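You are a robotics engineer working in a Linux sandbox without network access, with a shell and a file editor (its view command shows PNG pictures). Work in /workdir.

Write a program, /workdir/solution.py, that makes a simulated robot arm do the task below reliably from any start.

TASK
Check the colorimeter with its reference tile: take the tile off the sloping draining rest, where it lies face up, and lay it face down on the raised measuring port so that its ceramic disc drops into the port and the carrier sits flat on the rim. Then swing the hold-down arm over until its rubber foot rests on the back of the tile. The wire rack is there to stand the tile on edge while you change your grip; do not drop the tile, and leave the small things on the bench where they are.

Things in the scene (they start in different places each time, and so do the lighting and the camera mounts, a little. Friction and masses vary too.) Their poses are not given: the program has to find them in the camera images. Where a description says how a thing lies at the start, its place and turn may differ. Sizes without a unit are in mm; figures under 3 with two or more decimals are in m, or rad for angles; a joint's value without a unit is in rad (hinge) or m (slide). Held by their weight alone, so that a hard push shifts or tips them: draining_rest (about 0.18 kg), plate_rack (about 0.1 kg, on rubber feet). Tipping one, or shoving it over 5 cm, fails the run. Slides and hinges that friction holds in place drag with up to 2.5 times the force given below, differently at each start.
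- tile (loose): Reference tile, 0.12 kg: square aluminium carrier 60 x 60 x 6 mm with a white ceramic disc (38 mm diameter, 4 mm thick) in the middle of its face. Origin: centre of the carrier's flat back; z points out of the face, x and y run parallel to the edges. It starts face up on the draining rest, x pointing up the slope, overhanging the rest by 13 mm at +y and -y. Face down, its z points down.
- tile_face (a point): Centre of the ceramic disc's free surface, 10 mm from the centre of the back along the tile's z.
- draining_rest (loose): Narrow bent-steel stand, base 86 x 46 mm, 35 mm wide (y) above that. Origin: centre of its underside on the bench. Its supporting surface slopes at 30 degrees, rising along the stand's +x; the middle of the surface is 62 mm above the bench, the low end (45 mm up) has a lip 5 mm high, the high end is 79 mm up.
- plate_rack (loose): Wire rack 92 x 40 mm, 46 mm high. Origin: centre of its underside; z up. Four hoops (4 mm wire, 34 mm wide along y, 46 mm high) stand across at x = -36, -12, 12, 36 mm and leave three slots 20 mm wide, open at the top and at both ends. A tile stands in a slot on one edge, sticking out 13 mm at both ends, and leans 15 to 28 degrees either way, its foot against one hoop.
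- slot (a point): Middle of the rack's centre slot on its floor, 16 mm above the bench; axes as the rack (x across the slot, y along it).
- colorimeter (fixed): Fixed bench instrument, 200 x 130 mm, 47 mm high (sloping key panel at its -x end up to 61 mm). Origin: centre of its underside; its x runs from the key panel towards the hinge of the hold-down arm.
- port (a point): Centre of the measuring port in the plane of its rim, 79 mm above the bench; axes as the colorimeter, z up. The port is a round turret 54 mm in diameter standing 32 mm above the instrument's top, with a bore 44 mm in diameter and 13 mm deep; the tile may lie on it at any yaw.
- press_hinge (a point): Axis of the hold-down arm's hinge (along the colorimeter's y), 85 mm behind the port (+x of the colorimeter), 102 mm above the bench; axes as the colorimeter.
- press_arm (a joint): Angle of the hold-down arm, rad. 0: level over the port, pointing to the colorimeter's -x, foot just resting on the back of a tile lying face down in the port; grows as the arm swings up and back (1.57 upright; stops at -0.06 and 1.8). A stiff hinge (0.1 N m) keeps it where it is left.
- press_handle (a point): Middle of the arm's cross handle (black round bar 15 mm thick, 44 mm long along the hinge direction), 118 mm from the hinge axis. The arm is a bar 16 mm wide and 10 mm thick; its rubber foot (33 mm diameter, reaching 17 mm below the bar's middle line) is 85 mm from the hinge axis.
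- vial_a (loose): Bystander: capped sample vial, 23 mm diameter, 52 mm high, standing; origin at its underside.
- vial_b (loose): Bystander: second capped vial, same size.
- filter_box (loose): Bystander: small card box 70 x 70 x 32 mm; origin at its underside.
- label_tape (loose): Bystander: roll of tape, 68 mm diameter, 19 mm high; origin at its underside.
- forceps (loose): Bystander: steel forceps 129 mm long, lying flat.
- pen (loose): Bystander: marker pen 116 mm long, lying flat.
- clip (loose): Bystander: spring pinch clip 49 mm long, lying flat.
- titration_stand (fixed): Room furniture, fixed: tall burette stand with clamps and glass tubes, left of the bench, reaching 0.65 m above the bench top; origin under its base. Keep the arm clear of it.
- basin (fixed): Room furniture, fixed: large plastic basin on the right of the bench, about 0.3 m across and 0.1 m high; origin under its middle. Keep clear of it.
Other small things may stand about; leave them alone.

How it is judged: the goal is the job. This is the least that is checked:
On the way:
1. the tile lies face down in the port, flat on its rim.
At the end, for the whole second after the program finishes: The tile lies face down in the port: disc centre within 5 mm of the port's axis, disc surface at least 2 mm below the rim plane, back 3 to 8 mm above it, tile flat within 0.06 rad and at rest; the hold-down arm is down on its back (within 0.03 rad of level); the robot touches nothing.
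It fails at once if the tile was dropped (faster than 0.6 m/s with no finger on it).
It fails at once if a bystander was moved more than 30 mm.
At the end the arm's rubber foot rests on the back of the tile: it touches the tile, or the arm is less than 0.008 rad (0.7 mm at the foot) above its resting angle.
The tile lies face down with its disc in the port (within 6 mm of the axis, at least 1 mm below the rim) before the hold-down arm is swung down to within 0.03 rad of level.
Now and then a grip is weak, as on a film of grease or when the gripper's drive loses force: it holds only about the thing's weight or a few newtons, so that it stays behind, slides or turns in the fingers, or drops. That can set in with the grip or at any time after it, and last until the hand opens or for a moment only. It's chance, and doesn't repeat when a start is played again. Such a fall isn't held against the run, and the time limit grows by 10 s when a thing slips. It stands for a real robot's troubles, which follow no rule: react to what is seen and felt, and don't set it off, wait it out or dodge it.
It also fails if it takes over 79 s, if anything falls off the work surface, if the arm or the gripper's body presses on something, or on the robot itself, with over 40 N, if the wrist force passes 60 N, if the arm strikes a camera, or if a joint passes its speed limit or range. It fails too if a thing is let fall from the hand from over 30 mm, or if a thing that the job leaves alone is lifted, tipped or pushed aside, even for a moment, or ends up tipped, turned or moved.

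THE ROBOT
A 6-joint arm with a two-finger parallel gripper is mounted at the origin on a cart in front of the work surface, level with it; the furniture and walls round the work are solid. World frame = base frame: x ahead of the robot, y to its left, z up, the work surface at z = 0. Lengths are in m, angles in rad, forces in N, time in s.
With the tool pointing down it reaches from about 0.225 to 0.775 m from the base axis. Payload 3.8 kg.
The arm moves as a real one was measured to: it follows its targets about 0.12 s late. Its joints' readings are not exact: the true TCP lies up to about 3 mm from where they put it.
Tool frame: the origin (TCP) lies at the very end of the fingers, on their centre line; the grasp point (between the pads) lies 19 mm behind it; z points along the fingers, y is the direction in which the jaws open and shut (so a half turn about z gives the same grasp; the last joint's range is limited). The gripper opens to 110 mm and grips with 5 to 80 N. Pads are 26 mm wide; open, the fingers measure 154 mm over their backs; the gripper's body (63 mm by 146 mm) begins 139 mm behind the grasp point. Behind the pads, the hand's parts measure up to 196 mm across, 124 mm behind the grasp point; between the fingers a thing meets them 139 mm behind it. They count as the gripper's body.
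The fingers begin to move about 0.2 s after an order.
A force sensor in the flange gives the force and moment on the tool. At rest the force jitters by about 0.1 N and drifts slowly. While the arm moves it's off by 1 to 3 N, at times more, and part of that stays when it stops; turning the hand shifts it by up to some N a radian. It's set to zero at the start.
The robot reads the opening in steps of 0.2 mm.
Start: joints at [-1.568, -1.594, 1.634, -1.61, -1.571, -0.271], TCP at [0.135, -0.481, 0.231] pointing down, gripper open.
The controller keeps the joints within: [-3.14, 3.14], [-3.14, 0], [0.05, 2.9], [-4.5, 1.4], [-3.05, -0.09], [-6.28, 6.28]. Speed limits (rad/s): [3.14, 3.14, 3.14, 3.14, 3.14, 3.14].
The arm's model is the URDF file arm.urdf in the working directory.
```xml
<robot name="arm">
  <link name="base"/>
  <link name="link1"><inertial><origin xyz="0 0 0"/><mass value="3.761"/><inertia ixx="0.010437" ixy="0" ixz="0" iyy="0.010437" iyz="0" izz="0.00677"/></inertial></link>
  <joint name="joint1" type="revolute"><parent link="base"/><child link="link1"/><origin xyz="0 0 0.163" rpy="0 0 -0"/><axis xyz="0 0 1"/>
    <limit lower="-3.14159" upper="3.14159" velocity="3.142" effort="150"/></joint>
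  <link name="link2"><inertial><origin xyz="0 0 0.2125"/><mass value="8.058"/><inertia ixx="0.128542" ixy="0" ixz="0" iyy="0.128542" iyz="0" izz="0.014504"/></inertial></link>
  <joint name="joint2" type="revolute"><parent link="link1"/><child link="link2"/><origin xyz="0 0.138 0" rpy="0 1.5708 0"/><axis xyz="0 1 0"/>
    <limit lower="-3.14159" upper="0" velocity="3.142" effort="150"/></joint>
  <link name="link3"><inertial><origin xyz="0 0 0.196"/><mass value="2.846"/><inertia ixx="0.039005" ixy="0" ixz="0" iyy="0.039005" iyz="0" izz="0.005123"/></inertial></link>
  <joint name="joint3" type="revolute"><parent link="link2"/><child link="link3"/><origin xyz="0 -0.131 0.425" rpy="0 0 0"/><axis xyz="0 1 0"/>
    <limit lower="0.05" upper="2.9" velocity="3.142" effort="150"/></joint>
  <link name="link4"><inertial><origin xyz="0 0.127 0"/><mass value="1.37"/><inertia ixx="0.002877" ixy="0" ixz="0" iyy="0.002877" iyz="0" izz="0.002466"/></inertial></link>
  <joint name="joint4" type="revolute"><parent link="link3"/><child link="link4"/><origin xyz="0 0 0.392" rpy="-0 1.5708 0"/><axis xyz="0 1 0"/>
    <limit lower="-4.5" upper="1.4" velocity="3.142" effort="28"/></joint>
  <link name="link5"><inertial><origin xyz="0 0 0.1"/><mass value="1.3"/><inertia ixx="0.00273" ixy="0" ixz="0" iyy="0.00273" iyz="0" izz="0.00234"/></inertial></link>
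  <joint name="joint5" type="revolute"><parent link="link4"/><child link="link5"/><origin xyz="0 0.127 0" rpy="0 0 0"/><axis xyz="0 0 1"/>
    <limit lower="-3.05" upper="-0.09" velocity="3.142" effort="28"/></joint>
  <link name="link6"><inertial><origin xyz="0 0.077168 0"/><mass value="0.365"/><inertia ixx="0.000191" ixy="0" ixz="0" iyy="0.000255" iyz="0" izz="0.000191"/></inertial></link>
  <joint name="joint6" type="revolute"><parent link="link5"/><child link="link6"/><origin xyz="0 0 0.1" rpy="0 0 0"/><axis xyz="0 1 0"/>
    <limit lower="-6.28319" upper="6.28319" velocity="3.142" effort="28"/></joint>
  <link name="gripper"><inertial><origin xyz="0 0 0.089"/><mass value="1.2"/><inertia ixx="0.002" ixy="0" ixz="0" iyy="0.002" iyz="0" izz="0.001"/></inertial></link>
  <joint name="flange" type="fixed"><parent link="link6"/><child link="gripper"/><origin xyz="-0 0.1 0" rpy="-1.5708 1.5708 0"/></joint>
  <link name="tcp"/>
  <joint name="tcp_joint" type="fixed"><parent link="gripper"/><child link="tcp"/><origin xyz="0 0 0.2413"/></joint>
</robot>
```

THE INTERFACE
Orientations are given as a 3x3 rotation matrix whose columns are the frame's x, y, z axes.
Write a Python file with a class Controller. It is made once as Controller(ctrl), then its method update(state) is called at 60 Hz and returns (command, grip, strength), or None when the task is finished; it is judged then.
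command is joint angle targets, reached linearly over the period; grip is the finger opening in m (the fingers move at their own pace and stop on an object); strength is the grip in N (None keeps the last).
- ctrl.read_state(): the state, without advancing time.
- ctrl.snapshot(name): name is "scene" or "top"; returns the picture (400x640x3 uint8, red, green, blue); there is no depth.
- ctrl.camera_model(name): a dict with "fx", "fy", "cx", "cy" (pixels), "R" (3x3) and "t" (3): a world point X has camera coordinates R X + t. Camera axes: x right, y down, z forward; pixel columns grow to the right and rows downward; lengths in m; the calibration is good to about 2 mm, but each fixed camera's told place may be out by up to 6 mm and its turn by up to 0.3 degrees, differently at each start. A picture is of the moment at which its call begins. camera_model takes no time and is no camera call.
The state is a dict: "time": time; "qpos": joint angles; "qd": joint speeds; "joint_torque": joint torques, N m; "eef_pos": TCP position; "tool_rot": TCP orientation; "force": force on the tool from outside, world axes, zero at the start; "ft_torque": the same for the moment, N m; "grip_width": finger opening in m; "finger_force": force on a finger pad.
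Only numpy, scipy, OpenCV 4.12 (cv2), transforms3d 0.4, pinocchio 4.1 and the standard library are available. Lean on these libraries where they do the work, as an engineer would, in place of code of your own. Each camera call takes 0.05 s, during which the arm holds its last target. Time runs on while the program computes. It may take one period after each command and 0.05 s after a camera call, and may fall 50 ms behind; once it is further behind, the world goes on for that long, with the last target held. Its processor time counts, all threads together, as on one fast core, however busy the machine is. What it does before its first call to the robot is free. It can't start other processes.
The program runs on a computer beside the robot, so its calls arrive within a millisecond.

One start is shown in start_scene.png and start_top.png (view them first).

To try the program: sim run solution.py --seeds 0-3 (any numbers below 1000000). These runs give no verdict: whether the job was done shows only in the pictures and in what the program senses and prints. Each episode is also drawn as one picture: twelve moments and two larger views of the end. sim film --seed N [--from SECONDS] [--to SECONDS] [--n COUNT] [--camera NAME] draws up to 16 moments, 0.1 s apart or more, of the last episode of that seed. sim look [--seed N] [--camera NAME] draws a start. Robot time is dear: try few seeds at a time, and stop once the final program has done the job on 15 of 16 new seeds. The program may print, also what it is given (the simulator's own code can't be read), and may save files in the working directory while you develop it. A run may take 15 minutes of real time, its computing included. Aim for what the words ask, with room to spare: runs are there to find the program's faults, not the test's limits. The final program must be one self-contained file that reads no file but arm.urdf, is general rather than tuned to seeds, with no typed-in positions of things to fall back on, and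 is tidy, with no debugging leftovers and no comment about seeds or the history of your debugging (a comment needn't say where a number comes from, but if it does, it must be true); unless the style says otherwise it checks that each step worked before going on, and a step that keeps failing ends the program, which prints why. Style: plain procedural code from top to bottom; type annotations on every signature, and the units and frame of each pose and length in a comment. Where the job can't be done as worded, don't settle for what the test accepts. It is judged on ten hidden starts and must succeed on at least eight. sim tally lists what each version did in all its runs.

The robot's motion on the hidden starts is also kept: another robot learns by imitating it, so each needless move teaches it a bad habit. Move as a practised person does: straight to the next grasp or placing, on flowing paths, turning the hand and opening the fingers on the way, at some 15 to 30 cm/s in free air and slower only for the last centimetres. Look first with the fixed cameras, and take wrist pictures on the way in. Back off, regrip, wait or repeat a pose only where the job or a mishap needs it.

View /workdir/start_scene.png

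View /workdir/start_top.png

```bash
cd /workdir; ls -la; sim --help; sim run --help; sim look --help; sim film --help; nproc; python -V
```

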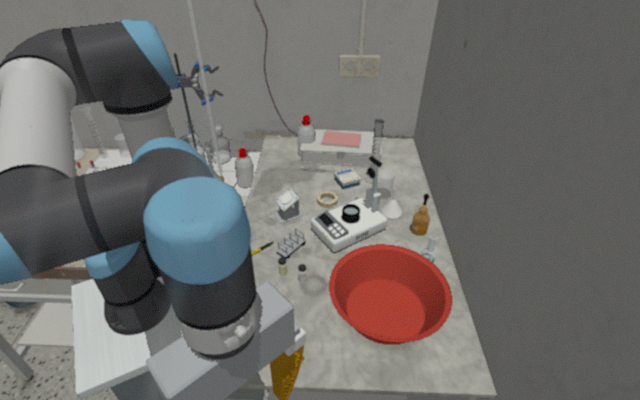

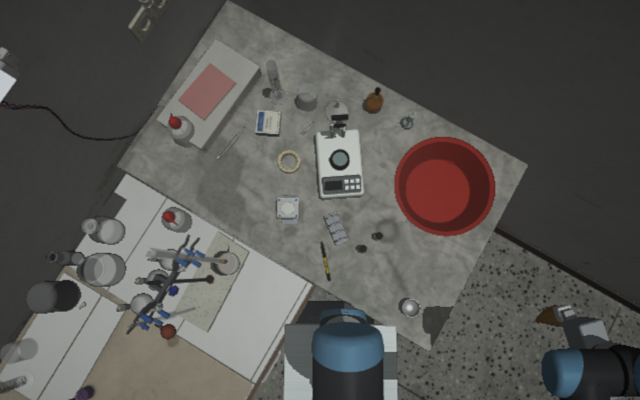

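```text
total 700
drwxr-xr-x  3 agent agent   4096 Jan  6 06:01 .
drwxr-xr-x 23 root  root    4096 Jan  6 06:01 ..
-rw-r--r--  1 agent agent   2853 Jan  1  1970 arm.urdf
drwxr-xr-x  2 agent agent   4096 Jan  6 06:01 pics
-rw-r--r--  1 agent agent 400285 Jan  1  1970 start_scene.png
-rw-r--r--  1 agent agent 298154 Jan  1  1970 start_top.png
usage: sim [-h] {run,look,film,tally} ...

positional arguments:
  {run,look,film,tally}

options:
  -h, --help            show this help message and exit
usage: sim run [-h] [--seeds SEEDS] [--film] program

positional arguments:
  program

options:
  -h, --help     show this help message and exit
  --seeds SEEDS
  --film
usage: sim look [-h] [--seed SEED] [--camera CAMERA]

options:
  -h, --help       show this help message and exit
  --seed SEED
  --camera CAMERA
usage: sim film [-h] [--seed SEED] [--from START] [--to STOP] [--n N]
                [--camera CAMERA]

options:
  -h, --help       show this help message and exit
  --seed SEED
  --from START
  --to STOP
  --n N
  --camera CAMERA
4
Python 3.13.15
```

```bash
cd /workdir; mkdir -p data; cat > probe.py <<'E'
import numpy as np, cv2, pickle, time, os
class Controller:
    def __init__(s, ctrl):
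        s.c=ctrl
    def update(s, st):
        d={}
        for n in ("top","scene"):
            d[n]=s.c.snapshot(n); d[n+"_cam"]=s.c.camera_model(n)
        d['st']=st
        k=len([f for f in os.listdir('data') if f.startswith('p')])
        pickle.dump(d,open(f'data/p{k}.pkl','wb'))
        print(k,d['top_cam'],d['scene_cam'],st)
        return None
E
time sim run probe.py --seeds 0-1; ls data pics; sim tally; sim look --seed 2
```

```text
seed 0: ran (1.4 s)
  peaks (forces smoothed over 0.04 s; joint_speed as a share of its limit): {'wrist_N': 0.03, 'joint_speed': 0.0}
  printed:
    1 {'fx': 481.818181695918, 'fy': 481.818181695918, 'cx': 320.91808281827474, 'cy': 194.23179401287624, 'R': array([[ 0.00260324, -0.99999408,  0.00224836],
           [-0.9854302 , -0.00294768, -0.17005477],
           [ 0.1700604 , -0.00177291, -0.98543205]]), 't': array([0.06229812, 0.52331783, 1.33103638])} {'fx': 386.6146603772335, 'fy': 386.6146603772335, 'cx': 312.1484820003747, 'cy': 201.18542090222056, 'R': array([[ 0.87894245, -0.47622492, -0.02588436],
           [-0.31730243, -0.54338407, -0.77720841],
           [ 0.35606086,  0.69133464, -0.62871065]]), 't': array([-0.40757177,  0.25513441,  0.97053463])} {'time': 0.0, 'qpos': array([-1.568328, -1.59432 ,  1.63386 , -1.610292, -1.5708  , -0.27138 ]), 'qd': array([ 0.00086428, -0.00062711, -0.00193991, -0.0008021 , -0.00147733,
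           -0.0001747 ]), 'joint_torque': array([ 1.66964564e-02, -2.33889995e+01, -2.45566742e+01, -2.82745354e+00,
           -1.63104410e-02,  8.05937274e-03]), 'eef_pos': array([ 0.13518729, -0.48134962,  0.23108234]), 'tool_rot': array([[-2.70438358e-01,  9.62737293e-01, -3.78260682e-06],
           [ 9.62737292e-01,  2.70438358e-01,  4.43175932e-05],
           [ 4.36891617e-05,  8.34352048e-06, -9.99999999e-01]]), 'force': array([0., 0., 0.]), 'ft_torque': array([-6.89360063e-05, -9.69951632e-04,  5.86733829e-04]), 'finger_force': 0.0, 'grip_width': 0.11044000000000001}
seed 1: ran (1.4 s)
  peaks (forces smoothed over 0.04 s; joint_speed as a share of its limit): {'wrist_N': 0.03, 'joint_speed': 0.0}
  printed:
    0 {'fx': 481.818181695918, 'fy': 481.818181695918, 'cx': 320.91808281827474, 'cy': 194.23179401287624, 'R': array([[-0.01911821, -0.99980971,  0.00387877],
           [-0.98912872,  0.01834794, -0.14590315],
           [ 0.14580422, -0.00662601, -0.98929127]]), 't': array([0.05560837, 0.48847387, 1.33930282])} {'fx': 386.6146603772335, 'fy': 386.6146603772335, 'cx': 312.1484820003747, 'cy': 201.18542090222056, 'R': array([[ 0.87950934, -0.475877  , -0.00209818],
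           [-0.29948069, -0.55005886, -0.77958102],
           [ 0.36983055,  0.68627715, -0.62629788]]), 't': array([-0.43181988,  0.26754691,  0.94672047])} {'time': 0.0, 'qpos': array([-1.568292, -1.594284,  1.633812, -1.610328, -1.570788, -0.271284]), 'qd': array([-5.40546549e-04,  3.63193120e-04, -1.64028549e-03, -4.11602566e-05,
            2.43186969e-03,  1.59787418e-03]), 'joint_torque': array([ 2.10738188e-02, -2.34154694e+01, -2.45466836e+01, -2.82445580e+00,
            5.99562394e-03,  1.87827136e-02]), 'eef_pos': array([ 0.13520879, -0.48137661,  0.2310922 ]), 'tool_rot': array([[-2.70380593e-01,  9.62753517e-01,  8.33596768e-06],
           [ 9.62753517e-01,  2.70380593e-01, -3.65234059e-06],
           [-5.77018764e-06,  7.03796019e-06, -1.00000000e+00]]), 'force': array([0., 0., 0.]), 'ft_torque': array([0.01124229, 0.00749443, 0.00423622]), 'finger_force': 0.0, 'grip_width': 0.11044000000000001}
2 run
data:
p0.pkl
p1.pkl

pics:
version 1, probe.py: 2 runs, on seeds 0-1; peak wrist force 0 N, highest fall 0 mm, largest shift of a thing to be left alone 0 mm
The program as it stands hasn't run.
picture: /workdir/pics/look_1.png

real	0m33.211s
user	0m0.046s
sys	0m0.022s
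```

View /workdir/pics/look_1.png

```bash
cd /workdir; ls -la pics; cat > v.py <<'E'
import pickle,cv2,numpy as np,sys
rows=[]
for k in map(int,sys.argv[1:]):
    d=pickle.load(open(f'data/p{k}.pkl','rb'))
    a=cv2.resize(d['top'][90:290,240:440],None,fx=4,fy=4,interpolation=cv2.INTER_CUBIC)
    b=cv2.resize(d['scene'][120:320,230:430],None,fx=4,fy=4,interpolation=cv2.INTER_CUBIC)
    rows.append(np.hstack([a,b]))
    for n in('top_cam','scene_cam'): print(-d[n]['R'].T@d[n]['t'])
cv2.imwrite('v.png',np.vstack(rows)[...,::-1])
E
python v.py 0 1
```

View /workdir/v.png

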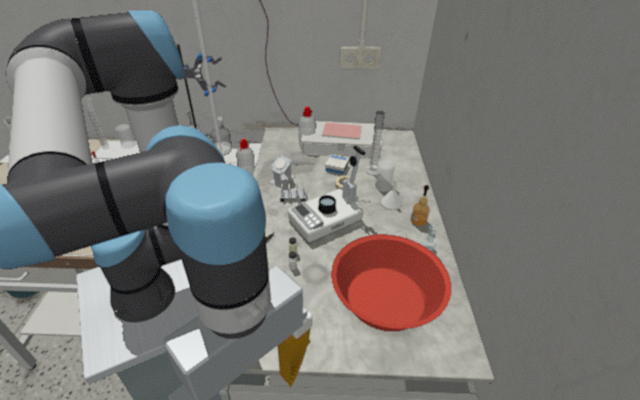

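```text
total 404
drwxr-xr-x 2 agent agent   4096 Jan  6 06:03 .
drwxr-xr-x 4 agent agent   4096 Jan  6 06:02 ..
-rw-r--r-- 1 agent agent 401877 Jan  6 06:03 look_1.png
[0.28895067 0.05550953 1.39601477]
[ 0.1097886  -0.70803923  0.80059748]
[0.28917444 0.06620013 1.40049853]
[ 0.09361749 -0.72642407  0.79792833]
```

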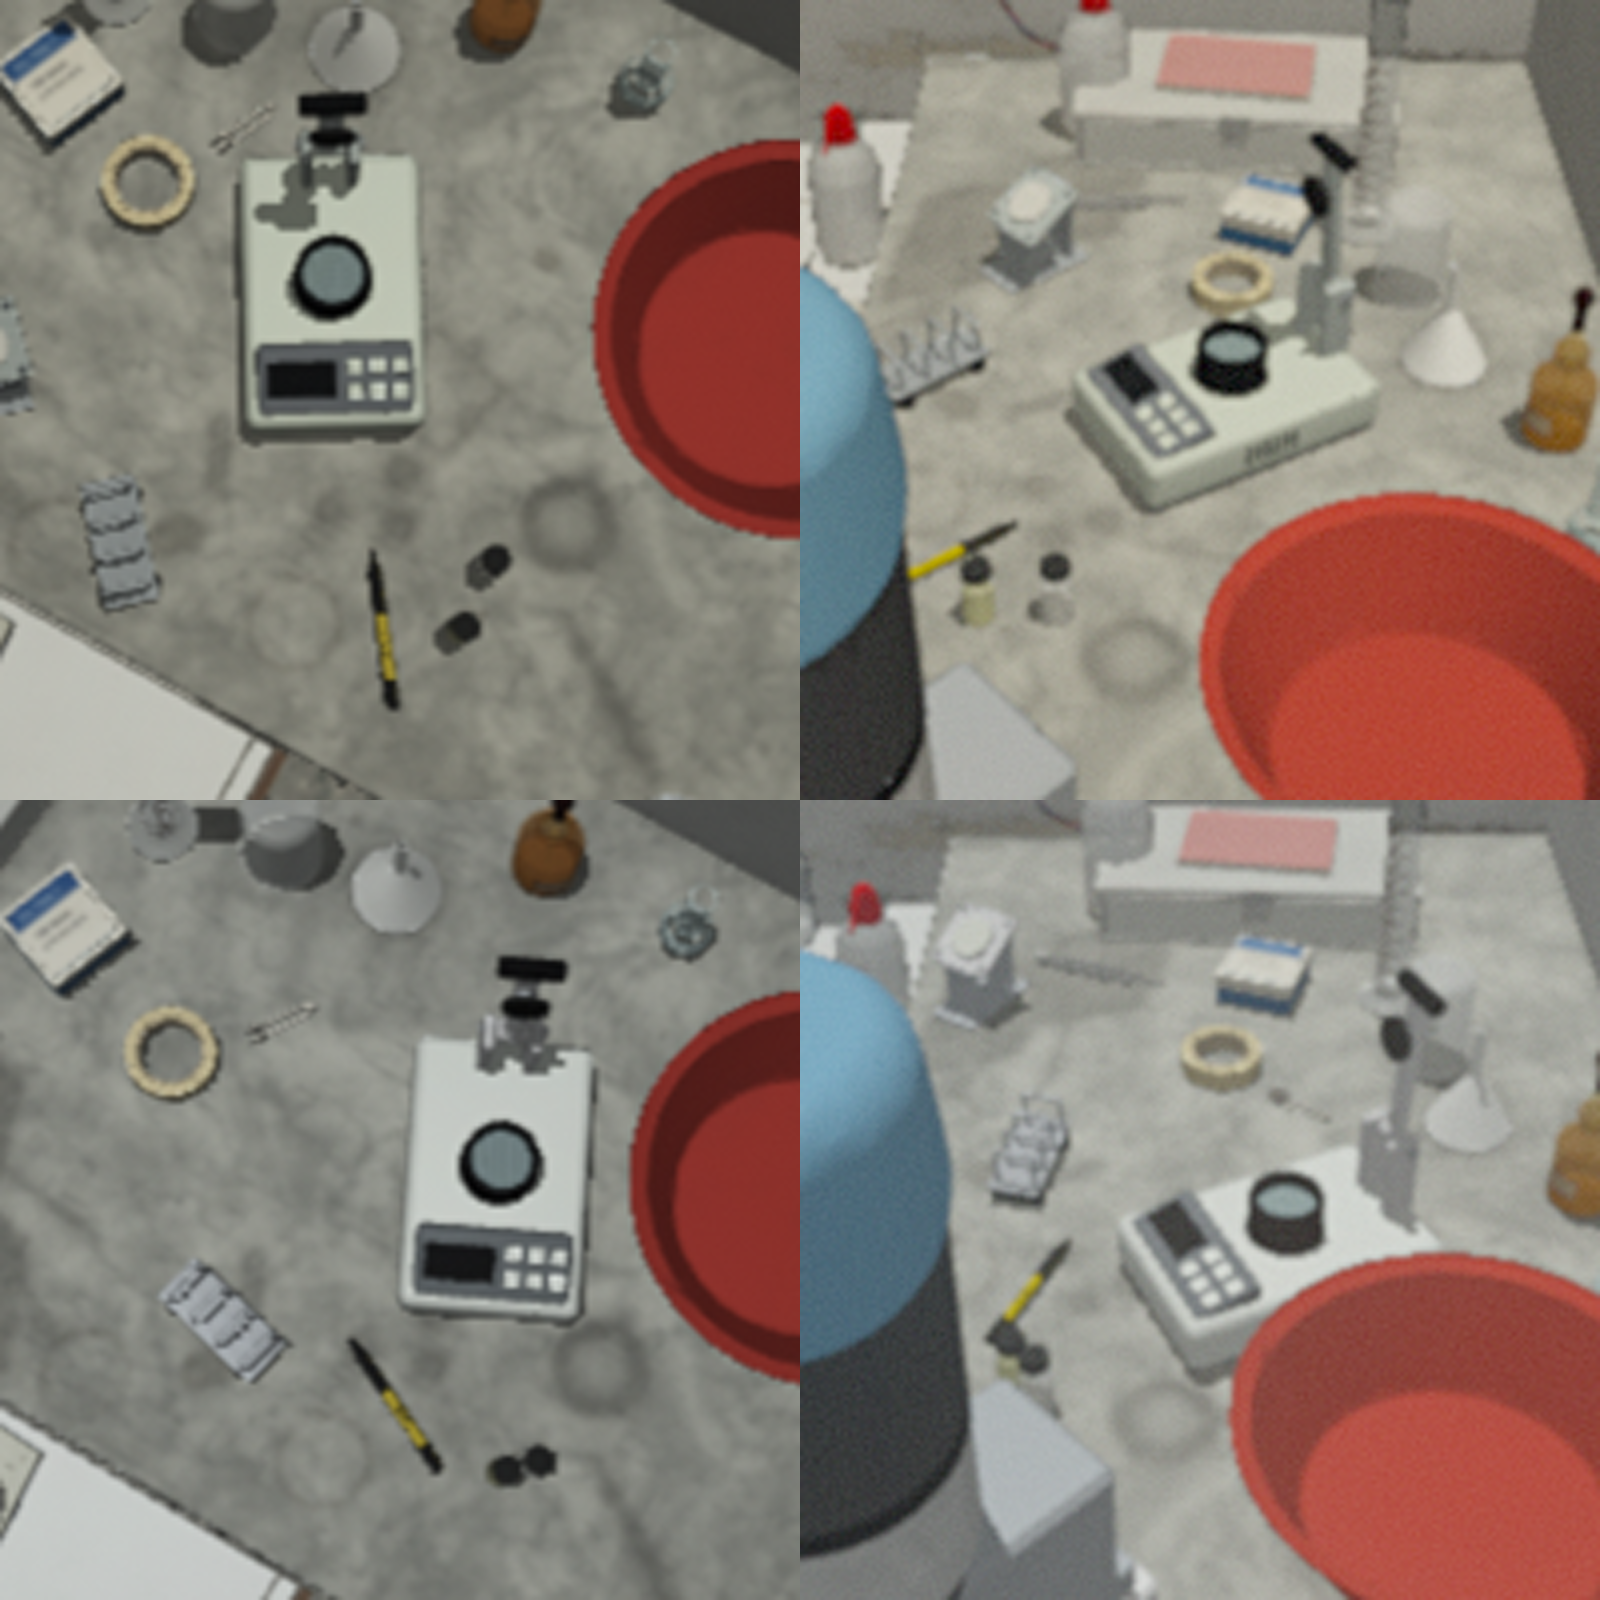

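```bash
cd /workdir; cat > probe.py <<'E'
import numpy as np, cv2, pickle, time, os
import pinocchio as pin
from scipy.spatial.transform import Rotation as Ro
M=pin.buildModelFromUrdf('arm.urdf'); D=M.createData(); F=M.getFrameId('tcp')
def ik(p,R,q):
    q=q.copy()
    for i in range(100):
        J=pin.computeFrameJacobian(M,D,q,F,pin.LOCAL_WORLD_ALIGNED); pin.framesForwardKinematics(M,D,q)
        T=D.oMf[F]; e=np.r_[p-T.translation,pin.log3(R@T.rotation.T)]
        dq=np.linalg.solve(J.T@J+1e-5*np.eye(6),J.T@e); q+=dq*min(1,.3/max(1e-9,abs(dq).max()))
    return q
R0=np.diag([-1.,1,-1])
def rot(yaw,tilt,spin=0): return Ro.from_euler('ZY',[yaw,tilt],degrees=True).as_matrix()@R0@Ro.from_euler('z',spin,degrees=True).as_matrix()
class Controller:
    def __init__(s, ctrl):
        s.c=ctrl; s.g=s.run()
    def update(s, st):
        s.st=st
        return next(s.g,None)
    def shot(s):
        d={}
        for n in ("top","scene"):
            d[n+'_st']=s.c.read_state(); d[n]=s.c.snapshot(n); d[n+"_cam"]=s.c.camera_model(n)
        return d
    def run(s):
        d=s.shot(); d['more']=[]
        q=s.st['qpos'].copy()
        k=int(time.time()*1000)%100000000
        P=[((0.42,0.05,0.17),rot(0,45),.08,2.2)]
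        if FULL: P+=[((0.42,0.1,0.17),rot(0,45,90),.11,1.2),((0.42,0.1,0.17),rot(-90,60,0),.06,2),((0.42,0.1,0.17),rot(-30,0,0),.0,1.8),((0.55,0.05,0.17),rot(0,-45,0),.06,1.8),((0.55,0.05,0.17),rot(-30,-60,90),.06,1.8)]
        for p,R,w,T in P:
            q1=ik(np.array(p),R,q if len(d['more']) else q+[1.5,0,0,0,0,0]); print(q1.round(2))
            n=int(T*60)
            for i in range(n+25):
                u=min(1,(i+1)/n); u=u**3*(10-15*u+6*u*u)
                yield q+(q1-q)*u,w,20
            q=q1; d['more'].append(s.shot())
        pickle.dump(d,open(f'data/q{k}.pkl','wb')); print(k)
FULL=True
E
python - <<'E'
from probe import *
q=np.array([-0.068, -1.594, 1.634, -1.61, -1.571, -0.271])
for p,R in [((0.42,0.05,0.17),rot(0,45)),((0.42,0.1,0.17),rot(0,45,90)),((0.42,0.1,0.17),rot(-90,60,0)),((0.42,0.1,0.17),rot(-30,0,0)),((0.55,0.05,0.17),rot(0,-45,0)),((0.55,0.05,0.17),rot(-30,-60,90))]:
    q=ik(np.array(p),R,q); print(q.round(2), R[:,2].round(2), (np.array(p)-.341*R[:,2]).round(2))
E
```

```text
[-0.13 -1.1   1.26 -0.95 -1.66 -0.09] [-0.71  0.   -0.71] [0.66 0.05 0.41]
[-0.05 -1.09  1.24 -0.93 -1.61  1.53] [-0.71  0.   -0.71] [0.66 0.1  0.41]
[-0.73 -1.51  1.96 -1.17 -0.87  0.51] [-0.    0.87 -0.5 ] [ 0.42 -0.2   0.34]
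[-0.08 -1.75  1.93 -1.75 -1.57  0.44] [ 0.  0. -1.] [0.42 0.1  0.51]
[-0.28 -1.82  2.46 -2.97 -1.37 -0.2 ] [ 0.71  0.   -0.71] [0.31 0.05 0.41]
[ 0.2  -1.46  2.43 -3.46 -2.18  1.99] [ 0.75 -0.43 -0.5 ] [0.29 0.2  0.34]
```

```bash
cd /workdir; sed -i 's/rot(-30,-60,90)/rot(20,-55,90)/' probe.py; time sim run probe.py --seeds 2-4 | grep -v '\[' ; sed -i 's/^FULL=True/FULL=False/' probe.py;  time sim run probe.py --seeds 5-15 | grep -v '\[' | grep -v -e peaks -e printed; ls data pics
```

```text
seed 2: ran (15.3 s)
  peaks (forces smoothed over 0.04 s; joint_speed as a share of its limit): {'wrist_N': 1.42, 'joint_speed': 0.78}
  printed:
    15555518
seed 3: ran (15.3 s)
  peaks (forces smoothed over 0.04 s; joint_speed as a share of its limit): {'wrist_N': 1.41, 'joint_speed': 0.78}
  printed:
    15556575
seed 4: ran (15.3 s)
  peaks (forces smoothed over 0.04 s; joint_speed as a share of its limit): {'wrist_N': 1.42, 'joint_speed': 0.78}
  printed:
    15558108
seed 2 drawn, picture: /workdir/pics/film_5_2.png
seed 3 drawn, picture: /workdir/pics/film_5_3.png
seed 4 drawn, picture: /workdir/pics/film_5_4.png
3 run
seed 5: ran (4.12 s)
    15595332
seed 6: ran (4.12 s)
    15595279
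seed 7: ran (4.12 s)
    15595708
seed 8: ran (4.12 s)
    15595434
seed 9: ran (4.12 s)
    15608875
seed 10: ran (4.12 s)
    15612837
seed 11: ran (4.12 s)
    15613278
seed 12: ran (4.12 s)
    15615444
seed 13: ran (4.12 s)
    15621488
seed 14: ran (4.12 s)
    15625628
seed 15: ran (4.12 s)
    15626535
seed 5 drawn, picture: /workdir/pics/film_16_5.png
seed 6 drawn, picture: /workdir/pics/film_16_6.png
seed 7 drawn, picture: /workdir/pics/film_16_7.png
seed 8 drawn, picture: /workdir/pics/film_16_8.png
seed 9 drawn, picture: /workdir/pics/film_16_9.png
seed 10 drawn, picture: /workdir/pics/film_16_10.png
seed 11 drawn, picture: /workdir/pics/film_16_11.png
seed 12 drawn, picture: /workdir/pics/film_16_12.png
seed 13 drawn, picture: /workdir/pics/film_16_13.png
seed 14 drawn, picture: /workdir/pics/film_16_14.png
seed 15 drawn, picture: /workdir/pics/film_16_15.png
11 run
data:
p0.pkl
p1.pkl
q15555518.pkl
q15556575.pkl
q15558108.pkl
q15595279.pkl
q15595332.pkl
q15595434.pkl
q15595708.pkl
q15608875.pkl
q15612837.pkl
q15613278.pkl
q15615444.pkl
q15621488.pkl
q15625628.pkl
q15626535.pkl

pics:
film_16_10.png
film_16_11.png
film_16_12.png
film_16_13.png
film_16_14.png
film_16_15.png
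film_16_5.png
film_16_6.png
film_16_7.png
film_16_8.png
film_16_9.png
film_5_2.png
film_5_3.png
film_5_4.png
look_1.png

real	0m39.588s
user	0m0.038s
sys	0m0.018s

real	1m26.659s
user	0m0.060s
sys	0m0.000s
```

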